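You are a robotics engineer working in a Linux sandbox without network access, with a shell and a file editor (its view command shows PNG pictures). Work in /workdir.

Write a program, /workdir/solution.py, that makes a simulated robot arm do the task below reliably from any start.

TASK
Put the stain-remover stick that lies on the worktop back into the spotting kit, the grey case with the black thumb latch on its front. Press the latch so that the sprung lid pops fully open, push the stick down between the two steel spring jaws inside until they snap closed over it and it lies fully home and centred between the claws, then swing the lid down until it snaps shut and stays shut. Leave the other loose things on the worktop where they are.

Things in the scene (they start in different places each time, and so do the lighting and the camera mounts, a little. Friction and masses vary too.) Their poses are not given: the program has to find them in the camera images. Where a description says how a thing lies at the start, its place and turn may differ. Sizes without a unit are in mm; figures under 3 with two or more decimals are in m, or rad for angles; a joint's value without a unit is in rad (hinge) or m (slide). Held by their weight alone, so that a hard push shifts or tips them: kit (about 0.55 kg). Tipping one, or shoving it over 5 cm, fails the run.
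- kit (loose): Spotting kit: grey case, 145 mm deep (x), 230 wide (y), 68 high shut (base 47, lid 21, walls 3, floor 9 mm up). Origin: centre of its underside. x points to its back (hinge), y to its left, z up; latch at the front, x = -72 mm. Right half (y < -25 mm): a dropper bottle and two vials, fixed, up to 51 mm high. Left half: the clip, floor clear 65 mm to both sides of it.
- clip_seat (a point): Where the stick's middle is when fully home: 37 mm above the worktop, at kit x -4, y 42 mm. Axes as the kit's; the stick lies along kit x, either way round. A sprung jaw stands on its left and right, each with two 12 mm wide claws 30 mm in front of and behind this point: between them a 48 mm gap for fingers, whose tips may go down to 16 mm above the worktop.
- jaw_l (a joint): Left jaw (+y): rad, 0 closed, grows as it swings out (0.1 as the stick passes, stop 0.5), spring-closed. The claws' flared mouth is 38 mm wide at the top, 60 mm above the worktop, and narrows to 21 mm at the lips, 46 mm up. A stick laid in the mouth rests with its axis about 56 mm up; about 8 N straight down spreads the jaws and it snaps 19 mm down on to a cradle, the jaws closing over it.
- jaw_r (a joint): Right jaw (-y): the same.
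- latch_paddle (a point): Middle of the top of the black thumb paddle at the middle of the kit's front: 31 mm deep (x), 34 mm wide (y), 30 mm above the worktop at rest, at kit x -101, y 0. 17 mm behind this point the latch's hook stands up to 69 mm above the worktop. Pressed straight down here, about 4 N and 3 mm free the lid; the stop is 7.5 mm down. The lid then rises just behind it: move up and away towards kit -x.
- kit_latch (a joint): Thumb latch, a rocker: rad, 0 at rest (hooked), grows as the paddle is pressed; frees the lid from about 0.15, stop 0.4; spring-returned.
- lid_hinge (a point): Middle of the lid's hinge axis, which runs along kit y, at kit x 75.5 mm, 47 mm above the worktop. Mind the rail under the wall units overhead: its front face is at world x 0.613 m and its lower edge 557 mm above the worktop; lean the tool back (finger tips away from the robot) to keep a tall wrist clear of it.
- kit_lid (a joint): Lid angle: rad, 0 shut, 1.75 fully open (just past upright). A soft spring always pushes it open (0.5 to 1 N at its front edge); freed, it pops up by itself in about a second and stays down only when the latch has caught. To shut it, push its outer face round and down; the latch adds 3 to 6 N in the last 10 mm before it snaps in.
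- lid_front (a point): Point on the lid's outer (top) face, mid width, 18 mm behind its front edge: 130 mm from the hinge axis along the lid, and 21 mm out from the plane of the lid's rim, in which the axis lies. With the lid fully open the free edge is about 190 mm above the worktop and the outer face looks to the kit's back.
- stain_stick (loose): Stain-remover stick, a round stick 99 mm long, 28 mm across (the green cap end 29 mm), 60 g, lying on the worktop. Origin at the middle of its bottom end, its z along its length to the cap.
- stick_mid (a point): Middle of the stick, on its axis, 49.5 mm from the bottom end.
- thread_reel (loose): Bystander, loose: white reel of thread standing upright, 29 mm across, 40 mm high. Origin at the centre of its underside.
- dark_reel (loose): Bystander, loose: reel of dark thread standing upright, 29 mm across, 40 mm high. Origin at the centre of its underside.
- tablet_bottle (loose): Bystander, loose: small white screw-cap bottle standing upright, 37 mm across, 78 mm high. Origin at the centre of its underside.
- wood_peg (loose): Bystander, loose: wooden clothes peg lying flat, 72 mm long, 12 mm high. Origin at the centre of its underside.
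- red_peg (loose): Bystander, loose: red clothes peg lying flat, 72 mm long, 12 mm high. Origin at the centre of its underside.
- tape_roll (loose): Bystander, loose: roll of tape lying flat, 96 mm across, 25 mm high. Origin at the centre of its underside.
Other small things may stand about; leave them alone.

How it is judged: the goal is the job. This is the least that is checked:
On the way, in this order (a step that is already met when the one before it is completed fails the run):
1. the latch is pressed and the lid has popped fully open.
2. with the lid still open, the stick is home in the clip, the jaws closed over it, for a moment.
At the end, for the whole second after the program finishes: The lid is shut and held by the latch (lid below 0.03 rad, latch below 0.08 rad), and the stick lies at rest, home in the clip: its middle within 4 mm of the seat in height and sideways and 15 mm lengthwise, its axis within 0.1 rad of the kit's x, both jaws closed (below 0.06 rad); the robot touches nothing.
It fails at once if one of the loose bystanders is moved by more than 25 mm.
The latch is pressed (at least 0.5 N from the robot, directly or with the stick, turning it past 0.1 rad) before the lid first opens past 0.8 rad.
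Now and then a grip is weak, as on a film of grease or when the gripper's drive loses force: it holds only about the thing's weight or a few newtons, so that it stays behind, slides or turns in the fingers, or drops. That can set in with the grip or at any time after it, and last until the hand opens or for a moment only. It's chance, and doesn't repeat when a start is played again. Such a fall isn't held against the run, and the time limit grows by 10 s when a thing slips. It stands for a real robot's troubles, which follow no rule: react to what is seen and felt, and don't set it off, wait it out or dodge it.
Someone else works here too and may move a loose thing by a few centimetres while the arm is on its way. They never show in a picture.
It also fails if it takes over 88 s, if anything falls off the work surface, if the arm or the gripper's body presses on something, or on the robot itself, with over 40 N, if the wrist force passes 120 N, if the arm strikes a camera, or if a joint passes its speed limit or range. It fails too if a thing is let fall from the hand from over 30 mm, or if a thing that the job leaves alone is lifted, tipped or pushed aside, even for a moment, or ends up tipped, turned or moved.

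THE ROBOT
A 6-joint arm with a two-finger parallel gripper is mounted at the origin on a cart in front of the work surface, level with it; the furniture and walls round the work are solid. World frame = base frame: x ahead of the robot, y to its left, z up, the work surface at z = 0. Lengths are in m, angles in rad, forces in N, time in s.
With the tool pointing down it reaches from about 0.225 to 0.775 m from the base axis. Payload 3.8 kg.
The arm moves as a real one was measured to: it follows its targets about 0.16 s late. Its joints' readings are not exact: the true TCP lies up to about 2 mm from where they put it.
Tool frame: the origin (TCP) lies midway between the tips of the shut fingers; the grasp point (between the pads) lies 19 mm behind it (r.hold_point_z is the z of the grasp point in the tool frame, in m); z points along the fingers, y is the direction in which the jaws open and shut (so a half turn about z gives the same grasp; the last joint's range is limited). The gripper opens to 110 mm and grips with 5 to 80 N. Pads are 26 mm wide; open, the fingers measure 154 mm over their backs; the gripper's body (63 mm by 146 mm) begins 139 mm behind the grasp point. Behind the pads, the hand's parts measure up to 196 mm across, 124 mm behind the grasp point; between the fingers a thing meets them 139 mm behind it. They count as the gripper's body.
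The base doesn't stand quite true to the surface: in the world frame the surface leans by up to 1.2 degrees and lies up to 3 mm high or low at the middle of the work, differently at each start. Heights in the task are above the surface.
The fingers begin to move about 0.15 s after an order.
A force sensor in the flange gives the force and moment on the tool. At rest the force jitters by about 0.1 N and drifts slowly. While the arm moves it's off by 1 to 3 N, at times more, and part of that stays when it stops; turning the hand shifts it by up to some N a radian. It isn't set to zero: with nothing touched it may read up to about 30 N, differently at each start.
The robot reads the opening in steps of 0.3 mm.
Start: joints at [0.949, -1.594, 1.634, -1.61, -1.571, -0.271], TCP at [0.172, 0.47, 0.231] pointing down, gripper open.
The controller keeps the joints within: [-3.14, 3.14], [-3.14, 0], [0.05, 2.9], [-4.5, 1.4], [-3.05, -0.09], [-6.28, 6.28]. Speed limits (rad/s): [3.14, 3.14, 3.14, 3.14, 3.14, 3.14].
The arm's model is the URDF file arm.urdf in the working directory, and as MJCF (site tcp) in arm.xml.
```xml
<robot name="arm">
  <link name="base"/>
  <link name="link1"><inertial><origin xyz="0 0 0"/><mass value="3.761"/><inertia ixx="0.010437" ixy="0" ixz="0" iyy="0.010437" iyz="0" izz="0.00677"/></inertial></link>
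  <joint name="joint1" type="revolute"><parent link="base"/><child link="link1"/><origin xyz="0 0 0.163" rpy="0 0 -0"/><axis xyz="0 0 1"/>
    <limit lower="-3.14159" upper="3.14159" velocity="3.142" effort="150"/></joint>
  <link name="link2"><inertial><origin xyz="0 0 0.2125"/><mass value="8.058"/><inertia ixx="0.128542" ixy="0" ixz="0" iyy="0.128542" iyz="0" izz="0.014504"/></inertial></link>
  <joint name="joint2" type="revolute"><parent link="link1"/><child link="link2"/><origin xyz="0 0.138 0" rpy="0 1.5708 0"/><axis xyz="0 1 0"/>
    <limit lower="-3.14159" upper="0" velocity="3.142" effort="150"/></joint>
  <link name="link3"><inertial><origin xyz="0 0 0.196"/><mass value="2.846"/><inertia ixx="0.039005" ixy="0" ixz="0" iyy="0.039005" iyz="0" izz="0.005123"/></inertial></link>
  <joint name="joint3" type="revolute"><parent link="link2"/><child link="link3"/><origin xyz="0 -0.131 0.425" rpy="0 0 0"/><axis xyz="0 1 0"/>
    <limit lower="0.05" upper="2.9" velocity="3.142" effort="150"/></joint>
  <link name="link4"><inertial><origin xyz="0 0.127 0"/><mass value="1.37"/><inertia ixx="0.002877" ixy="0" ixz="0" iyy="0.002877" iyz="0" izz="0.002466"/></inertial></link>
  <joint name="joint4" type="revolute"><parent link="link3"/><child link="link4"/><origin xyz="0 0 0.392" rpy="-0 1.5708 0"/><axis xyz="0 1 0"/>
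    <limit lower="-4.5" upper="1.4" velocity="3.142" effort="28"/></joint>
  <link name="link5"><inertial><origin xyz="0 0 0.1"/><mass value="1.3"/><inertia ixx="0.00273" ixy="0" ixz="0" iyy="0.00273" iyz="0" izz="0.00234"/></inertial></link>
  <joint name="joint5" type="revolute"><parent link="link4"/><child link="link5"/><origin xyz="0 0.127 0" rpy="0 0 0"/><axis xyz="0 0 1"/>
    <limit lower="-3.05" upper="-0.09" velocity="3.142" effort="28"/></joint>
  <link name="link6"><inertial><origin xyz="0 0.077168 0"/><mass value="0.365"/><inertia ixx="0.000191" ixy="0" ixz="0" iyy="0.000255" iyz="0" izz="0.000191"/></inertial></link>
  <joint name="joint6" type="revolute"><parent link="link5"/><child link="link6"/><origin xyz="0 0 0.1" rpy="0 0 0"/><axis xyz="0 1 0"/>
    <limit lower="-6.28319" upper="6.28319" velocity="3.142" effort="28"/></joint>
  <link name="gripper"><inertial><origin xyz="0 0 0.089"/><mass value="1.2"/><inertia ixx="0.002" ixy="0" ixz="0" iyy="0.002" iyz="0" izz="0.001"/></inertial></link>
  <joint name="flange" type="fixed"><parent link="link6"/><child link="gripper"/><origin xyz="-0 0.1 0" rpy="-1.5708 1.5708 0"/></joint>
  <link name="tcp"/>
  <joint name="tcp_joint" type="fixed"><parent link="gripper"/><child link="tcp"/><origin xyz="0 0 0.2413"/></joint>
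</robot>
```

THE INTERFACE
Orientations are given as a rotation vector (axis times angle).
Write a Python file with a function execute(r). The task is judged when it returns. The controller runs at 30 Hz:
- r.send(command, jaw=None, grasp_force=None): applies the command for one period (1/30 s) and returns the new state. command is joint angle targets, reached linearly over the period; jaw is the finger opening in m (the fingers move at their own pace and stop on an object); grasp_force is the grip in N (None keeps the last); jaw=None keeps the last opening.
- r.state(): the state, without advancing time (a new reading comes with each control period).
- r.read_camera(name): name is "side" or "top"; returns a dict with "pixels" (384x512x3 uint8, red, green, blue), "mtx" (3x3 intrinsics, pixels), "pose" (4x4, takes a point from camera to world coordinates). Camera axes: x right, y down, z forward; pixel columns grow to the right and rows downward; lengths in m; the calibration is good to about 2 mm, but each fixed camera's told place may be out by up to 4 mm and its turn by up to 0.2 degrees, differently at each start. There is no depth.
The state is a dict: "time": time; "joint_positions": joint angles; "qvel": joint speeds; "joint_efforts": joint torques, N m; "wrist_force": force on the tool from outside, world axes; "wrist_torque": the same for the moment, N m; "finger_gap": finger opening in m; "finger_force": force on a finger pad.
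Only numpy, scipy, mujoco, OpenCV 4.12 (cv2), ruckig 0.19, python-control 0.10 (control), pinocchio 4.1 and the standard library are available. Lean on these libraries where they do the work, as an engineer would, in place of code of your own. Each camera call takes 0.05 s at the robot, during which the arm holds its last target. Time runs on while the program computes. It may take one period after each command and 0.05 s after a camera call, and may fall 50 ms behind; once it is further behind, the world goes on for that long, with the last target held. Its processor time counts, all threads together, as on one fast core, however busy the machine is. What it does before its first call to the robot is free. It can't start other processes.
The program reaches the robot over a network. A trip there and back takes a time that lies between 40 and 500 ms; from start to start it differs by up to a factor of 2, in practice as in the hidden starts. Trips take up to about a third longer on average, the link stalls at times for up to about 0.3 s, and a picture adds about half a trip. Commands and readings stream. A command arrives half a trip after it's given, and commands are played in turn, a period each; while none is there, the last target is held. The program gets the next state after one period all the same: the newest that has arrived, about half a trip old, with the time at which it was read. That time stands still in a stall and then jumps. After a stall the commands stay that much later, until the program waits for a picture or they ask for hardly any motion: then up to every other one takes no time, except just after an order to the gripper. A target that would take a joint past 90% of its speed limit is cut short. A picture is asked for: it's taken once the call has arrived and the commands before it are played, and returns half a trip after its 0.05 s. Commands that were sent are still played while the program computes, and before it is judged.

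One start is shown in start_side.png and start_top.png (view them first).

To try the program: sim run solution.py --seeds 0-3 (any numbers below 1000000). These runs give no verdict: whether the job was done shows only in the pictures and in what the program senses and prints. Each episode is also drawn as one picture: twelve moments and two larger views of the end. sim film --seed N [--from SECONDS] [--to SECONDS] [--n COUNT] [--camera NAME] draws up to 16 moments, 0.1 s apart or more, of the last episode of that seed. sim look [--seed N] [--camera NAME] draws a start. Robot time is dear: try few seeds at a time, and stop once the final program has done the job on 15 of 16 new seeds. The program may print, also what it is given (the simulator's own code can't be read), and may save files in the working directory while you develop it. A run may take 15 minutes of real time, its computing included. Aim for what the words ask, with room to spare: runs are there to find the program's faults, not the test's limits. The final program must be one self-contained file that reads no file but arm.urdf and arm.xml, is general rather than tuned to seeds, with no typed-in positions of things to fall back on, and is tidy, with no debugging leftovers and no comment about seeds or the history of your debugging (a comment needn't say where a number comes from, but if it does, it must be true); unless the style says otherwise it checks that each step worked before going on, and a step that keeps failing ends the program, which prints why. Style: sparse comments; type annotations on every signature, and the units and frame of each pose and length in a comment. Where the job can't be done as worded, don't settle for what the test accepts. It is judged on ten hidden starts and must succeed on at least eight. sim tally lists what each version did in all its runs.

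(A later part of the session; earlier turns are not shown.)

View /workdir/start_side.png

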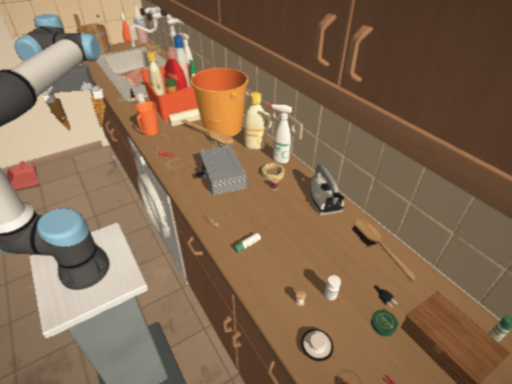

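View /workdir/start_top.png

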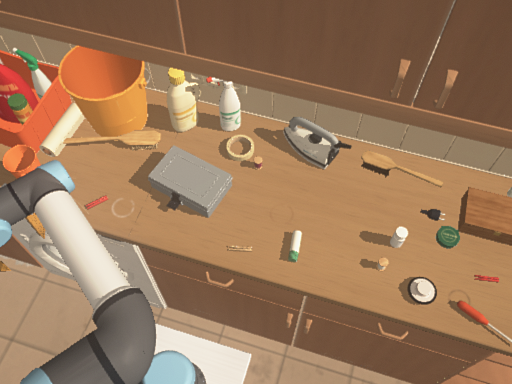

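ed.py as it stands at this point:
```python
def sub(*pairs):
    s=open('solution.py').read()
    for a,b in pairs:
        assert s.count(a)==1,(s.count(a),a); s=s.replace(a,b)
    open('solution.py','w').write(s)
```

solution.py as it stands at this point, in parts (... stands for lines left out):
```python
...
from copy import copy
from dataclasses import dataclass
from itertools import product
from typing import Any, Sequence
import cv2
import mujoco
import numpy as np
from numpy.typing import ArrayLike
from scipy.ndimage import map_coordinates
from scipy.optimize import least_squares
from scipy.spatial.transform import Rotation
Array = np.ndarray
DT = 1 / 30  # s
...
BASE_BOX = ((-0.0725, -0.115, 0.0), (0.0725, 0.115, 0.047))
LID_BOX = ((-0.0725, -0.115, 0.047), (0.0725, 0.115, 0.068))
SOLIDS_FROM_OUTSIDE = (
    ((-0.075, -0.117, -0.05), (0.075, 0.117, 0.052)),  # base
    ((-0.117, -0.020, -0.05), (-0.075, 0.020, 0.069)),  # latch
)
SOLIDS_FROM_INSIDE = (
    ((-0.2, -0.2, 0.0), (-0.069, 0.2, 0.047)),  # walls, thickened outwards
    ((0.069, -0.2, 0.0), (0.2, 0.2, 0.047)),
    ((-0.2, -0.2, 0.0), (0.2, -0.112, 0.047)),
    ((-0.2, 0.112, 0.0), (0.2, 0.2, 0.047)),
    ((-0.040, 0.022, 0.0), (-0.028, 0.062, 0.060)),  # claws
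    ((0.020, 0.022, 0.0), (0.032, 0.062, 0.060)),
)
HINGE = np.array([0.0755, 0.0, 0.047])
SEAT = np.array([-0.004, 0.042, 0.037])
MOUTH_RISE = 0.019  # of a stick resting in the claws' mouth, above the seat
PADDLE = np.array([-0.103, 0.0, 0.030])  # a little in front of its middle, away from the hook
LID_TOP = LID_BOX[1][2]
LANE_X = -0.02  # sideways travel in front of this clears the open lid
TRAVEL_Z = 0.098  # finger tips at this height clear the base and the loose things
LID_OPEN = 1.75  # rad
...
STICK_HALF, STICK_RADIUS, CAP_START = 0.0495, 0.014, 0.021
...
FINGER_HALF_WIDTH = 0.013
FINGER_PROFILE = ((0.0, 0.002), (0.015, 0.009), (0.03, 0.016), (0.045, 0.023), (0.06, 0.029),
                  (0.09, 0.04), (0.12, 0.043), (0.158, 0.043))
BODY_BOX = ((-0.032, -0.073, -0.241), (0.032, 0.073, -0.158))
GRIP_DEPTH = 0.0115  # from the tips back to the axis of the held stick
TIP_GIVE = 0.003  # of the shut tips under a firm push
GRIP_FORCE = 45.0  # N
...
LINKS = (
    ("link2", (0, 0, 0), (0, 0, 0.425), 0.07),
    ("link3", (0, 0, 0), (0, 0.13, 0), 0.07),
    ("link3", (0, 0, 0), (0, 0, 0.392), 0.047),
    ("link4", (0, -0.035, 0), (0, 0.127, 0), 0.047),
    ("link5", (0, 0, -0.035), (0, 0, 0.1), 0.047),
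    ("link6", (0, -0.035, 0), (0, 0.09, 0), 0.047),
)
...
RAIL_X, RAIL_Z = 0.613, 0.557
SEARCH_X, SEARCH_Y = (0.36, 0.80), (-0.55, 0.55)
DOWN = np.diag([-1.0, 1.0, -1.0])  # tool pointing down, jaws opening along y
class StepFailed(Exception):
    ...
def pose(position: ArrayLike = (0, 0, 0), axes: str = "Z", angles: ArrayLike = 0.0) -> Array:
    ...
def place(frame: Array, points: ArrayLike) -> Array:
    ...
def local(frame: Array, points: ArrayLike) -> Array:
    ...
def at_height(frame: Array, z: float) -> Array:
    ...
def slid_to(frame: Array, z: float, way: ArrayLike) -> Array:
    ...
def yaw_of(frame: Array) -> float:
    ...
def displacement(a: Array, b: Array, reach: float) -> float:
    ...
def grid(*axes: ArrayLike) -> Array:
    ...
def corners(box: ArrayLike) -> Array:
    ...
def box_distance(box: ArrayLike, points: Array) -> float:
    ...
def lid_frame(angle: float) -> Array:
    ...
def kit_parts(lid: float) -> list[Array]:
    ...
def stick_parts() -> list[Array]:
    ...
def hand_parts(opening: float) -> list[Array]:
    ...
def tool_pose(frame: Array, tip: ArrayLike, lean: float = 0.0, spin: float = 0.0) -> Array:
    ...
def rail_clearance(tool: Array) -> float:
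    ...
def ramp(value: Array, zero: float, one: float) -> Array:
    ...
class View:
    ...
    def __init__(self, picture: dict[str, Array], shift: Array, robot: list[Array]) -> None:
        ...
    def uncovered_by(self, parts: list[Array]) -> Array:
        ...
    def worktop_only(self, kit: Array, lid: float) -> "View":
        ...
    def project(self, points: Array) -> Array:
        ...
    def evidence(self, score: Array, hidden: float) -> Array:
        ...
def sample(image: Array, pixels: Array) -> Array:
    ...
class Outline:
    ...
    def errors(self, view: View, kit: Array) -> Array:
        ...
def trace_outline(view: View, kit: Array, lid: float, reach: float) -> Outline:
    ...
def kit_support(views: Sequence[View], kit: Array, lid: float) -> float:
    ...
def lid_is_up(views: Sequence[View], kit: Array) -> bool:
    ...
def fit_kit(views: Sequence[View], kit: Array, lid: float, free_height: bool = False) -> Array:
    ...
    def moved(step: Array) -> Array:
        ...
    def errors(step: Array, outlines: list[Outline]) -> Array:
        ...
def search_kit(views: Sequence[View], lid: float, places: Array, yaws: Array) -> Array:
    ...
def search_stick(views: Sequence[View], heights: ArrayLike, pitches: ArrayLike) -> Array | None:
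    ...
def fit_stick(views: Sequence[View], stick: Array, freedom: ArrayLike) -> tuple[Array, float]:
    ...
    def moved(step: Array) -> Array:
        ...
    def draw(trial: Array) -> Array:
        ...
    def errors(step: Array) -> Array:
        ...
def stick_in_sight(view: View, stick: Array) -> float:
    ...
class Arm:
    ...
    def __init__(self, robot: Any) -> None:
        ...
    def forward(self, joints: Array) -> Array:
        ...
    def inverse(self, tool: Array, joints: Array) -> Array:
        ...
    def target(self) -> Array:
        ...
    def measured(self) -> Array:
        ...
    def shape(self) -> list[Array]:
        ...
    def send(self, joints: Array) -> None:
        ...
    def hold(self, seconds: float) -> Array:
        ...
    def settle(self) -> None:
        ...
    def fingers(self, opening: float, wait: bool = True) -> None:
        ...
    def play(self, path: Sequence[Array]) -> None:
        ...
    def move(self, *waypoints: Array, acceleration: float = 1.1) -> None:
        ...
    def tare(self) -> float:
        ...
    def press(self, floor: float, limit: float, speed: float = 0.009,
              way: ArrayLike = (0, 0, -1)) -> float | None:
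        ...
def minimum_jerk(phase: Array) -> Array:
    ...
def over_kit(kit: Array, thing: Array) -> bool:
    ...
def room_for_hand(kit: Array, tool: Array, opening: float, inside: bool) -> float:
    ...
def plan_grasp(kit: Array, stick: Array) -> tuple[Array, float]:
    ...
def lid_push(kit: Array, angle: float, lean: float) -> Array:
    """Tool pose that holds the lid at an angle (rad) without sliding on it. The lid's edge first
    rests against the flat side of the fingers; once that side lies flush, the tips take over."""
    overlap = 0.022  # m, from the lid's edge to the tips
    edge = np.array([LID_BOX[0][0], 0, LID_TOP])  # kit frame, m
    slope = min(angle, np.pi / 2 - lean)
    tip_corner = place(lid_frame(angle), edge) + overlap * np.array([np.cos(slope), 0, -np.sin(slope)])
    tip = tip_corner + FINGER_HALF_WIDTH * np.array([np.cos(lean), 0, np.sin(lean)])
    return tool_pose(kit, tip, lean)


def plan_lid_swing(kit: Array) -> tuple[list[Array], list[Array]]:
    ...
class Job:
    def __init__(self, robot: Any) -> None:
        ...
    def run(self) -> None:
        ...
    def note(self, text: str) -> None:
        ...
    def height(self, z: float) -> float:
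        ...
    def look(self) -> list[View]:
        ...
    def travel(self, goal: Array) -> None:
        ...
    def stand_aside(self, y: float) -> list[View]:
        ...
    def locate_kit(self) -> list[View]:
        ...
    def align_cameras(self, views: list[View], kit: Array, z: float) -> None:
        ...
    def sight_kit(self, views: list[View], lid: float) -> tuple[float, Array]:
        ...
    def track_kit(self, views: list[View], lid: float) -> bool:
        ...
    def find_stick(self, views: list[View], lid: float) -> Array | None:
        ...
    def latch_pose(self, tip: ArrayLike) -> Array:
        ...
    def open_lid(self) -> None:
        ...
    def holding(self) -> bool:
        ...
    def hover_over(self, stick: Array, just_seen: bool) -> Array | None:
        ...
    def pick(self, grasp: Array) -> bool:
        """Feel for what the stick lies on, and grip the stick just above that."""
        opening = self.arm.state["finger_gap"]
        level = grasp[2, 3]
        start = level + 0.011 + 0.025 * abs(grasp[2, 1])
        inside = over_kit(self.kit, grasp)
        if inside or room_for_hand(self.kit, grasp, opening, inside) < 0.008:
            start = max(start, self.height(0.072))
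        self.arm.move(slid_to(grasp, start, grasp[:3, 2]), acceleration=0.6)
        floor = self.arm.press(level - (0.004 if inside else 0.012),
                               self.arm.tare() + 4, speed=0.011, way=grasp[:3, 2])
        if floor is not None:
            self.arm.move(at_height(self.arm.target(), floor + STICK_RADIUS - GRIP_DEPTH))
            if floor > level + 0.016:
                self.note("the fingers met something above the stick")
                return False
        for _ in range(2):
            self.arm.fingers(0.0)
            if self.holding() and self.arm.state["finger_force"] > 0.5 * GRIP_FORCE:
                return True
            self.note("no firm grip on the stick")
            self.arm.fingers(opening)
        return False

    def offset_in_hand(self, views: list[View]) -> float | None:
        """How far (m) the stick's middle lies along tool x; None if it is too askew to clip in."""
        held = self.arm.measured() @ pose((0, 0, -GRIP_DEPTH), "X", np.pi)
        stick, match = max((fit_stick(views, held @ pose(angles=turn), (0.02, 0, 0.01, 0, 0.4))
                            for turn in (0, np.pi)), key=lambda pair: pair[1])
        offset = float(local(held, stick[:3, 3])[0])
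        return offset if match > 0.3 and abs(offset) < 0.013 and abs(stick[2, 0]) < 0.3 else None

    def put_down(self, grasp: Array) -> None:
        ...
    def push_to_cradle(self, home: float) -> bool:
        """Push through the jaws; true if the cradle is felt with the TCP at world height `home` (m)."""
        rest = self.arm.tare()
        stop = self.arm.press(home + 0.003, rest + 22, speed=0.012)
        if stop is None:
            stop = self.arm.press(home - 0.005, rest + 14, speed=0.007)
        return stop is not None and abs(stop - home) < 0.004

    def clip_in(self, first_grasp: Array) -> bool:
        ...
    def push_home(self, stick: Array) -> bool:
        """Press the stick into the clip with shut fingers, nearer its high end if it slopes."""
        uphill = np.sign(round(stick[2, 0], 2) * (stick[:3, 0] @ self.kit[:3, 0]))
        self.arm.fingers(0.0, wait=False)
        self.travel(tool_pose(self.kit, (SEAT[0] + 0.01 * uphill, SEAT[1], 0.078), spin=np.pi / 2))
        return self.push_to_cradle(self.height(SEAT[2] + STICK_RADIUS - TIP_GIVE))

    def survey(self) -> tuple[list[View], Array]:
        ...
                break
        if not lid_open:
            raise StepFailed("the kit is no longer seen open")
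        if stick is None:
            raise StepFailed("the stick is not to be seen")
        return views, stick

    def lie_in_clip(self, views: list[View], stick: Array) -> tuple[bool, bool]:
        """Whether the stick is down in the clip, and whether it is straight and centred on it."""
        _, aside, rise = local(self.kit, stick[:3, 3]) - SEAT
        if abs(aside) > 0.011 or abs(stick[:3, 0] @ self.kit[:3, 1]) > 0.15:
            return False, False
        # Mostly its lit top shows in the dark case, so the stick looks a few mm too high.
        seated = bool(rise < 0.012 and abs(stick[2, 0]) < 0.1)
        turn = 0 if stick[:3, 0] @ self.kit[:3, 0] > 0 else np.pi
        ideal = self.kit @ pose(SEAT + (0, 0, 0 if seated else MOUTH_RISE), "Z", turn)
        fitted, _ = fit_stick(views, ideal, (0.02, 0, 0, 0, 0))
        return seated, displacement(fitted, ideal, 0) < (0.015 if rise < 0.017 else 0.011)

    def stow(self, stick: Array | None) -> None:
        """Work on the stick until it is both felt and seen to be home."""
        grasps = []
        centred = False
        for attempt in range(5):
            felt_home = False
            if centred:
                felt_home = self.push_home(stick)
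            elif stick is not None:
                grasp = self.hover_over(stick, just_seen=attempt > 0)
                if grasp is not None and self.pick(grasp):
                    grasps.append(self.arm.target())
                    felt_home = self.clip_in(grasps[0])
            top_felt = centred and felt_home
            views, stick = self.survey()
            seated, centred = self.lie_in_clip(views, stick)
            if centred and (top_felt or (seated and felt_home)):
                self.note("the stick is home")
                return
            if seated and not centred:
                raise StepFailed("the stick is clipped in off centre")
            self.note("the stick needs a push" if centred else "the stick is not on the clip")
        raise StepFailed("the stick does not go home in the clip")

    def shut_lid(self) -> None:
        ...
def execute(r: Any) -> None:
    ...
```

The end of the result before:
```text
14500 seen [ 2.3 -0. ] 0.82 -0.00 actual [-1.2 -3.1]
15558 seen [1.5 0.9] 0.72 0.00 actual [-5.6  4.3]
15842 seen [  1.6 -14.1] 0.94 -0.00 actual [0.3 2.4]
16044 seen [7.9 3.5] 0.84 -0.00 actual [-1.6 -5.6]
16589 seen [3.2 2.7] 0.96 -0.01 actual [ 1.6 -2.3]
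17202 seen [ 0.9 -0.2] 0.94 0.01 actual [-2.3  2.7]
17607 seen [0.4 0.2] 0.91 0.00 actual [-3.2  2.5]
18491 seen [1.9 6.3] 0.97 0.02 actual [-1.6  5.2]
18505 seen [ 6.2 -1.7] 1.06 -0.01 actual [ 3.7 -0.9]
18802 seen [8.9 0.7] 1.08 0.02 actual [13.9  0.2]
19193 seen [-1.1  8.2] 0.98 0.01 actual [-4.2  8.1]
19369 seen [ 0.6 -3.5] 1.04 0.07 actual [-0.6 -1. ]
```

```bash
cd /workdir; python - <<'E'
from ed import sub
sub(('(0.02, 0, 0.01, 0, 0.4)','(0.02, 0.01, 0, 0, 0.4)'),('abs(offset) < 0.013','abs(offset) < 0.014'),
('level - (0.004 if inside else 0.012),','level - 0.004 if inside else self.height(-0.016),'),
('''    tip_corner = place(lid_frame(angle), edge) + overlap * np.array([np.cos(slope), 0, -np.sin(slope)])
    tip = tip_corner +''','''    corner = place(lid_frame(angle), edge) + overlap * np.array([np.cos(slope), 0, -np.sin(slope)])
    tip = corner +'''),
('''"""Push through the jaws; true if the cradle is felt with the TCP at world height `home` (m)."""''','''"""Push through the jaws; true if the cradle stops the TCP at world height `home` (m)."""'''),
('def lie_in_clip(self, views: list[View], stick: Array)','def lie_in_clip(self, views: list[View], stick: Array, top_felt: bool)'),
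('seated = bool(rise < 0.012','seated = top_felt or bool(rise < 0.012'),
('''        ideal = self.kit @ pose(SEAT + (0, 0, 0 if seated else MOUTH_RISE), "Z", turn)
''','''        low = seated or rise < 0.017
        ideal = self.kit @ pose(SEAT + (0, 0, 0 if low else MOUTH_RISE), "Z", turn)
'''),
('(0.015 if rise < 0.017 else 0.011)','(0.015 if low else 0.011)'),
('self.lie_in_clip(views, stick)','self.lie_in_clip(views, stick, top_felt)'),
('if centred and (top_felt or (seated and felt_home)):','if seated and centred and felt_home:'),
('np.sign(round(stick[2, 0], 2) *','np.sign(round(stick[2, 0], 1) *'))
E
sim run solution.py --seeds 200-207
```

```text
seed 200: ran (42.65 s, 0.35 s of it while the program computed)
  peaks (forces smoothed over 0.04 s; joint_speed as a share of its limit): {'wrist_N': 33.92, 'joint_speed': 0.59}
  printed:
     11.3 s: the lid is open
     29.6 s: the stick is home
     41.0 s: the lid is shut
seed 201: ran (41.51 s, 0.38 s of it while the program computed)
  peaks (forces smoothed over 0.04 s; joint_speed as a share of its limit): {'wrist_N': 40.0, 'joint_speed': 0.52}
  printed:
     11.5 s: the lid is open
     28.4 s: the stick is home
     39.8 s: the lid is shut
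seed 202: ran (40.52 s, 0.3 s of it while the program computed)
  peaks (forces smoothed over 0.04 s; joint_speed as a share of its limit): {'wrist_N': 25.59, 'joint_speed': 0.51}
  printed:
     11.1 s: the lid is open
     27.6 s: the kit has moved by 5 mm
     27.6 s: the stick is home
     38.9 s: the lid is shut
seed 203: ran (42.47 s, 0.37 s of it while the program computed)
  peaks (forces smoothed over 0.04 s; joint_speed as a share of its limit): {'wrist_N': 40.53, 'joint_speed': 0.6}; upsets: ['stain_stick was moved 23 mm at 12.4 s']
  printed:
     10.4 s: the lid is open
     13.5 s: the stick has moved
     29.7 s: the kit has moved by 5 mm
     29.7 s: the stick is home
     40.9 s: the lid is shut
seed 204: ran (50.77 s, 0.41 s of it while the program computed)
  peaks (forces smoothed over 0.04 s; joint_speed as a share of its limit): {'wrist_N': 18.05, 'joint_speed': 0.61}
  printed:
     10.5 s: the lid is open
     28.6 s: the stick needs a push
     37.8 s: the stick is home
     49.2 s: the lid is shut
seed 205: ran (51.31 s, 0.49 s of it while the program computed)
  peaks (forces smoothed over 0.04 s; joint_speed as a share of its limit): {'wrist_N': 24.16, 'joint_speed': 0.61}; upsets: ['stain_stick was moved 21 mm at 12.1 s']
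  printed:
     11.0 s: the lid is open
     13.2 s: the stick has moved
     29.1 s: the stick needs a push
     38.5 s: the stick is home
     49.7 s: the lid is shut
seed 206: ran (43.27 s, 0.36 s of it while the program computed)
  peaks (forces smoothed over 0.04 s; joint_speed as a share of its limit): {'wrist_N': 29.92, 'joint_speed': 0.56}; upsets: ['stain_stick was moved 22 mm at 13.1 s']
  printed:
     11.5 s: the lid is open
     13.9 s: the stick has moved
     30.2 s: the stick is home
     41.6 s: the lid is shut
seed 207: ran (41.97 s, 0.27 s of it while the program computed)
  peaks (forces smoothed over 0.04 s; joint_speed as a share of its limit): {'wrist_N': 37.18, 'joint_speed': 0.61}; upsets: ['stain_stick was moved 16 mm at 12.3 s']
  printed:
     11.1 s: the lid is open
     13.4 s: the stick has moved
     28.9 s: the stick is home
     40.4 s: the lid is shut
seed 200 drawn, picture: /workdir/pics/film_52_200.png
seed 201 drawn, picture: /workdir/pics/film_52_201.png
seed 202 drawn, picture: /workdir/pics/film_52_202.png
seed 203 drawn, picture: /workdir/pics/film_52_203.png
seed 204 drawn, picture: /workdir/pics/film_52_204.png
seed 205 drawn, picture: /workdir/pics/film_52_205.png
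seed 206 drawn, picture: /workdir/pics/film_52_206.png
seed 207 drawn, picture: /workdir/pics/film_52_207.png
8 run
```

```bash
cd /workdir; sim run solution.py --seeds 208-215 | tee f2.log; sim film --seed 204 --from 23 --to 38 --n 6 --camera top
```

```text
seed 208: ran (41.66 s, 0.36 s of it while the program computed)
  peaks (forces smoothed over 0.04 s; joint_speed as a share of its limit): {'wrist_N': 39.45, 'joint_speed': 0.51}
  printed:
     10.9 s: the lid is open
     28.4 s: the stick is home
     39.9 s: the lid is shut
seed 209: ran (43.13 s, 0.43 s of it while the program computed)
  peaks (forces smoothed over 0.04 s; joint_speed as a share of its limit): {'wrist_N': 43.1, 'joint_speed': 0.6}
  printed:
     11.6 s: the lid is open
     18.9 s: no firm grip on the stick
     30.3 s: the stick is home
     41.5 s: the lid is shut
seed 210: ran (46.27 s, 0.49 s of it while the program computed)
  peaks (forces smoothed over 0.04 s; joint_speed as a share of its limit): {'wrist_N': 30.2, 'joint_speed': 0.62}; upsets: ['stain_stick was moved 23 mm at 15.6 s']
  printed:
     13.2 s: the lid is open
     16.9 s: the stick has moved
     33.3 s: the stick is home
     44.6 s: the lid is shut
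seed 211: ran (41.69 s, 0.32 s of it while the program computed)
  peaks (forces smoothed over 0.04 s; joint_speed as a share of its limit): {'wrist_N': 20.77, 'joint_speed': 0.5}; upsets: ['stain_stick was moved 22 mm at 12.2 s']
  printed:
     10.8 s: the lid is open
     13.0 s: the stick has moved
     28.6 s: the stick is home
     40.1 s: the lid is shut
seed 212: ran (44.67 s, 0.29 s of it while the program computed)
  peaks (forces smoothed over 0.04 s; joint_speed as a share of its limit): {'wrist_N': 23.05, 'joint_speed': 0.62}
  printed:
     12.3 s: the lid is open
     31.8 s: the stick is home
     43.0 s: the lid is shut
seed 213: ran (41.92 s, 0.36 s of it while the program computed)
  peaks (forces smoothed over 0.04 s; joint_speed as a share of its limit): {'wrist_N': 22.7, 'joint_speed': 0.62}
  printed:
     10.9 s: the lid is open
     28.9 s: the stick is home
     40.3 s: the lid is shut
seed 214: ran (43.97 s, 0.24 s of it while the program computed)
  peaks (forces smoothed over 0.04 s; joint_speed as a share of its limit): {'wrist_N': 28.82, 'joint_speed': 0.61}; upsets: ['stain_stick was moved 24 mm at 13.5 s']
  printed:
     11.5 s: the lid is open
     14.8 s: the stick has moved
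     31.1 s: the kit has moved by 4 mm
     31.1 s: the stick is home
     42.4 s: the lid is shut
seed 215: ran (58.08 s, 0.62 s of it while the program computed)
  peaks (forces smoothed over 0.04 s; joint_speed as a share of its limit): {'wrist_N': 17.78, 'joint_speed': 0.62}; upsets: ['stain_stick was moved 25 mm at 13.2 s']
  printed:
     11.6 s: the lid is open
     16.8 s: the stick is not on the clip
     34.4 s: the kit has moved by 6 mm
     34.4 s: the stick needs a push
     44.7 s: the stick is home
     56.4 s: the lid is shut
seed 208 drawn, picture: /workdir/pics/film_60_208.png
seed 209 drawn, picture: /workdir/pics/film_60_209.png
seed 210 drawn, picture: /workdir/pics/film_60_210.png
seed 211 drawn, picture: /workdir/pics/film_60_211.png
seed 212 drawn, picture: /workdir/pics/film_60_212.png
seed 213 drawn, picture: /workdir/pics/film_60_213.png
seed 214 drawn, picture: /workdir/pics/film_60_214.png
seed 215 drawn, picture: /workdir/pics/film_60_215.png
8 run
picture: /workdir/pics/part_0_204.png
```

```bash
cd /workdir; for a in 200:29.5 201:28.3 202:27.5 203:29.6 204:37.7 205:38.4 206:30.1 207:28.8 208:28.3 209:30.2 210:33.2 211:28.5 212:31.7 213:28.8 214:31.0 215:44.6; do s=${a%:*}; t=${a#*:}; sim film --seed $s --from $t --to $(python -c "print($t+.1)") --n 1 --camera top; done | awk '{print $2}' > fl.txt
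python - <<'E'
import cv2,numpy as np,glob
fs=open('fl.txt').read().split();ims=[cv2.imread(f) for f in fs];print(ims[0].shape,len(ims))
def c(im):
    h,w=im.shape[:2];return cv2.resize(im[int(.25*h):int(.78*h),int(.18*w):int(.83*w)],(480,294),interpolation=2)
m=lambda o:np.vstack([np.hstack(o[i:i+4]) for i in range(0,16,4)])
cv2.imwrite('a.png',m([c(i) for i in ims]))
cv2.imwrite('b.png',m([c(cv2.imread(glob.glob(f'pics/film_*_{s}.png')[0])[675:,:600]) for s in range(200,216)]))
E
sim tally solution.py
```

View /workdir/a.png

View /workdir/b.png

```text
(450, 1200, 3) 16
versions 1-1: 20 runs
version 2, e1.py: 1 runs, on seeds 3; peak wrist force 1 N, highest fall 0 mm, largest shift of a thing to be left alone 0 mm
version 3, e2.py: 2 runs, on seeds 3-4; peak wrist force 26 N, highest fall 7 mm, largest shift of a thing to be left alone 0 mm
version 4, dev.py: 3 runs, on seeds 2-4; peak wrist force 28 N, highest fall 0 mm, largest shift of a thing to be left alone 0 mm
version 5, dev.py: 4 runs, on seeds 0,9-10,16; peak wrist force 40 N, highest fall 0 mm, largest shift of a thing to be left alone 0 mm
version 6, devi.py: 1 runs, on seeds 5; peak wrist force 18 N, highest fall 14 mm, largest shift of a thing to be left alone 0 mm
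version 7, devi.py: 2 runs, on seeds 6-7; peak wrist force 112 N, highest fall 63 mm, largest shift of a thing to be left alone 0 mm
version 8, devi.py: 1 runs, on seeds 5; peak wrist force 17 N, highest fall 0 mm, largest shift of a thing to be left alone 0 mm
version 9, devi.py: 1 runs, on seeds 7; peak wrist force 23 N, highest fall 64 mm, largest shift of a thing to be left alone 0 mm
version 10, devi.py: 1 runs, on seeds 7; peak wrist force 26 N, highest fall 64 mm, largest shift of a thing to be left alone 0 mm
version 11, solution.py: 6 runs, on seeds 100-105; peak wrist force 35 N, highest fall 0 mm, largest shift of a thing to be left alone 0 mm
version 12, dev.py: 2 runs, on seeds 102-103; peak wrist force 25 N, highest fall 0 mm, largest shift of a thing to be left alone 0 mm
version 13, solution.py as it stands: 16 runs, on seeds 200-215; peak wrist force 43 N, highest fall 0 mm, largest shift of a thing to be left alone 0 mm
```

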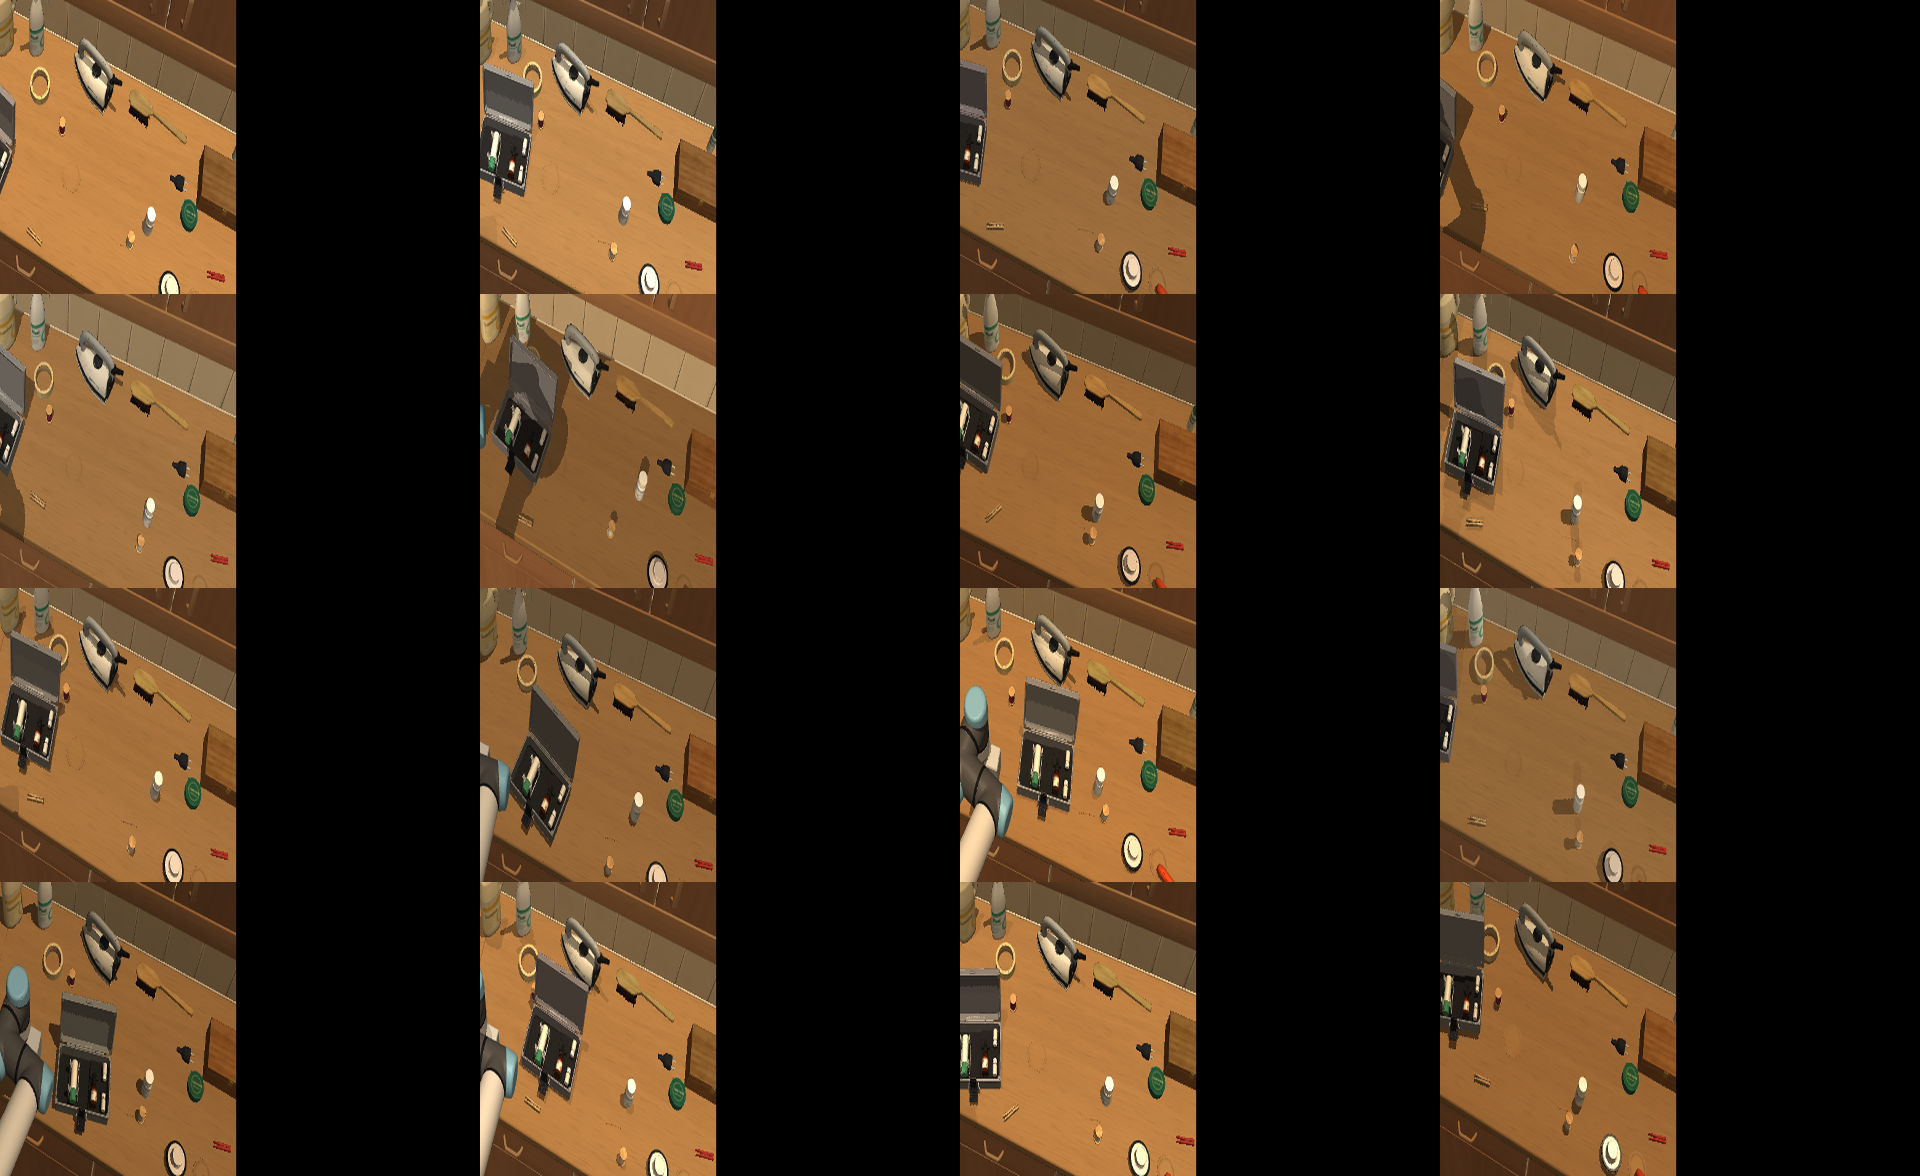

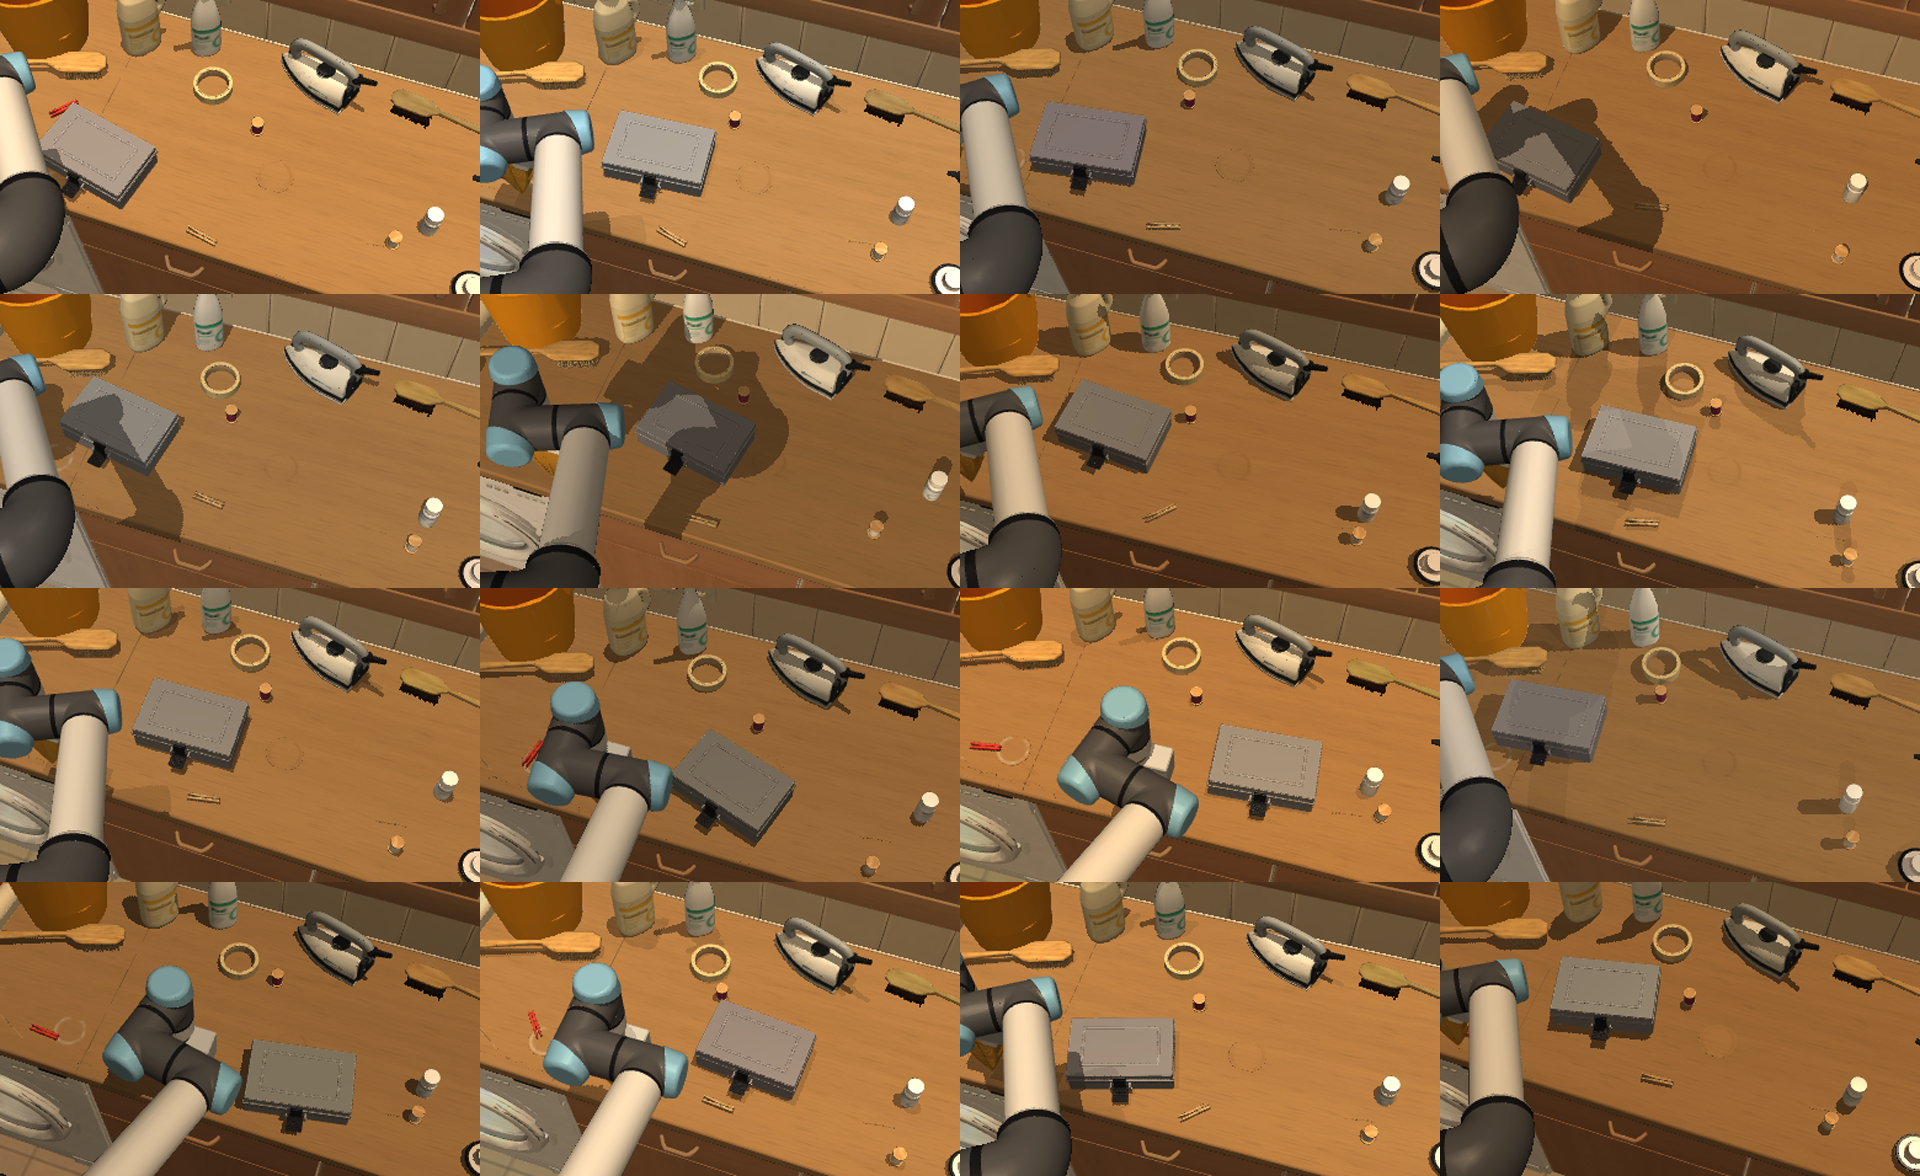

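```bash
cd /workdir; python - <<'E'
import cv2,numpy as np,ast
o=[]
for f in open('fl.txt').read().split():
    im=cv2.imread(f)[:,:600];p=im.astype(np.float32);g=cv2.GaussianBlur(((p[...,1]-np.maximum(p[...,0],p[...,2]))>12).astype(np.float32),(0,0),3)
    y,x=np.unravel_index(g[175:330,130:450].argmax(),(155,320));y+=175;x+=130
    o.append(cv2.resize(im[y-48:y+24,x-35:x+55],None,fx=4,fy=4,interpolation=2))
cv2.imwrite('a.png',np.vstack([np.hstack(o[i:i+4]) for i in range(0,16,4)]))
print([n.name for n in ast.walk(ast.parse(open('solution.py').read())) if isinstance(n,ast.FunctionDef) and (n.returns is None or any(a.annotation is None and a.arg!='self' for a in n.args.args))])
E
grep -n -i -E "seed|pickle|debug" solution.py; rm -f dev.py devi.py
```

View /workdir/a.png

```text
[]
```

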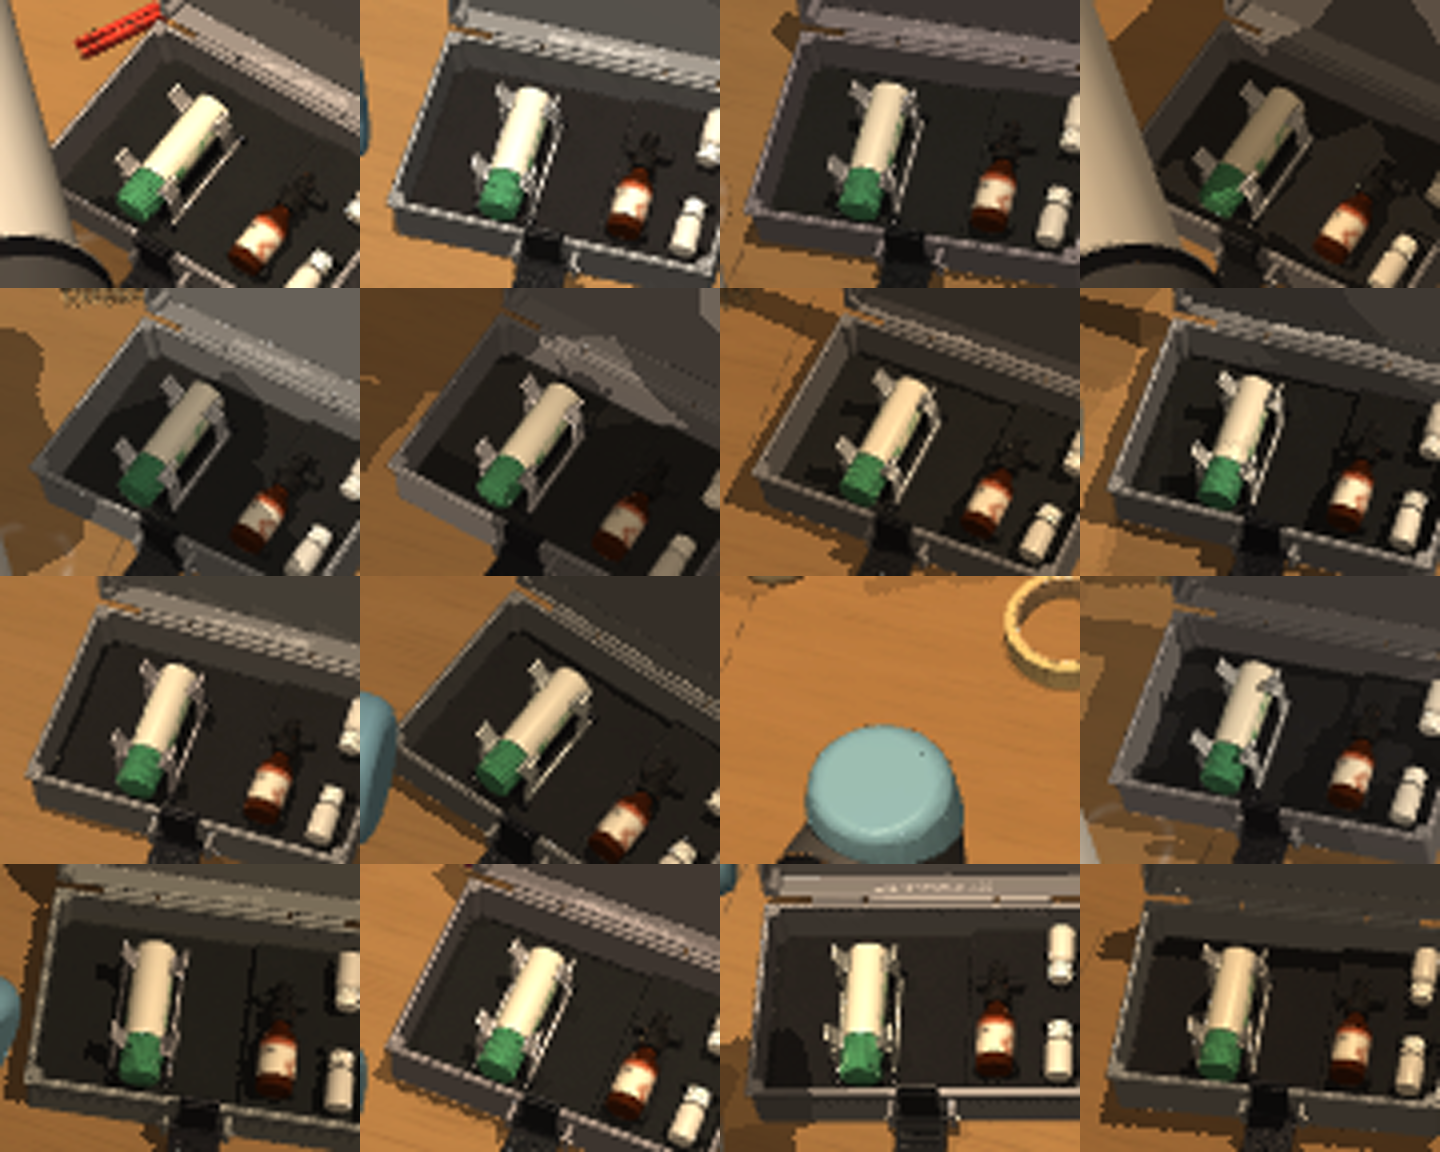

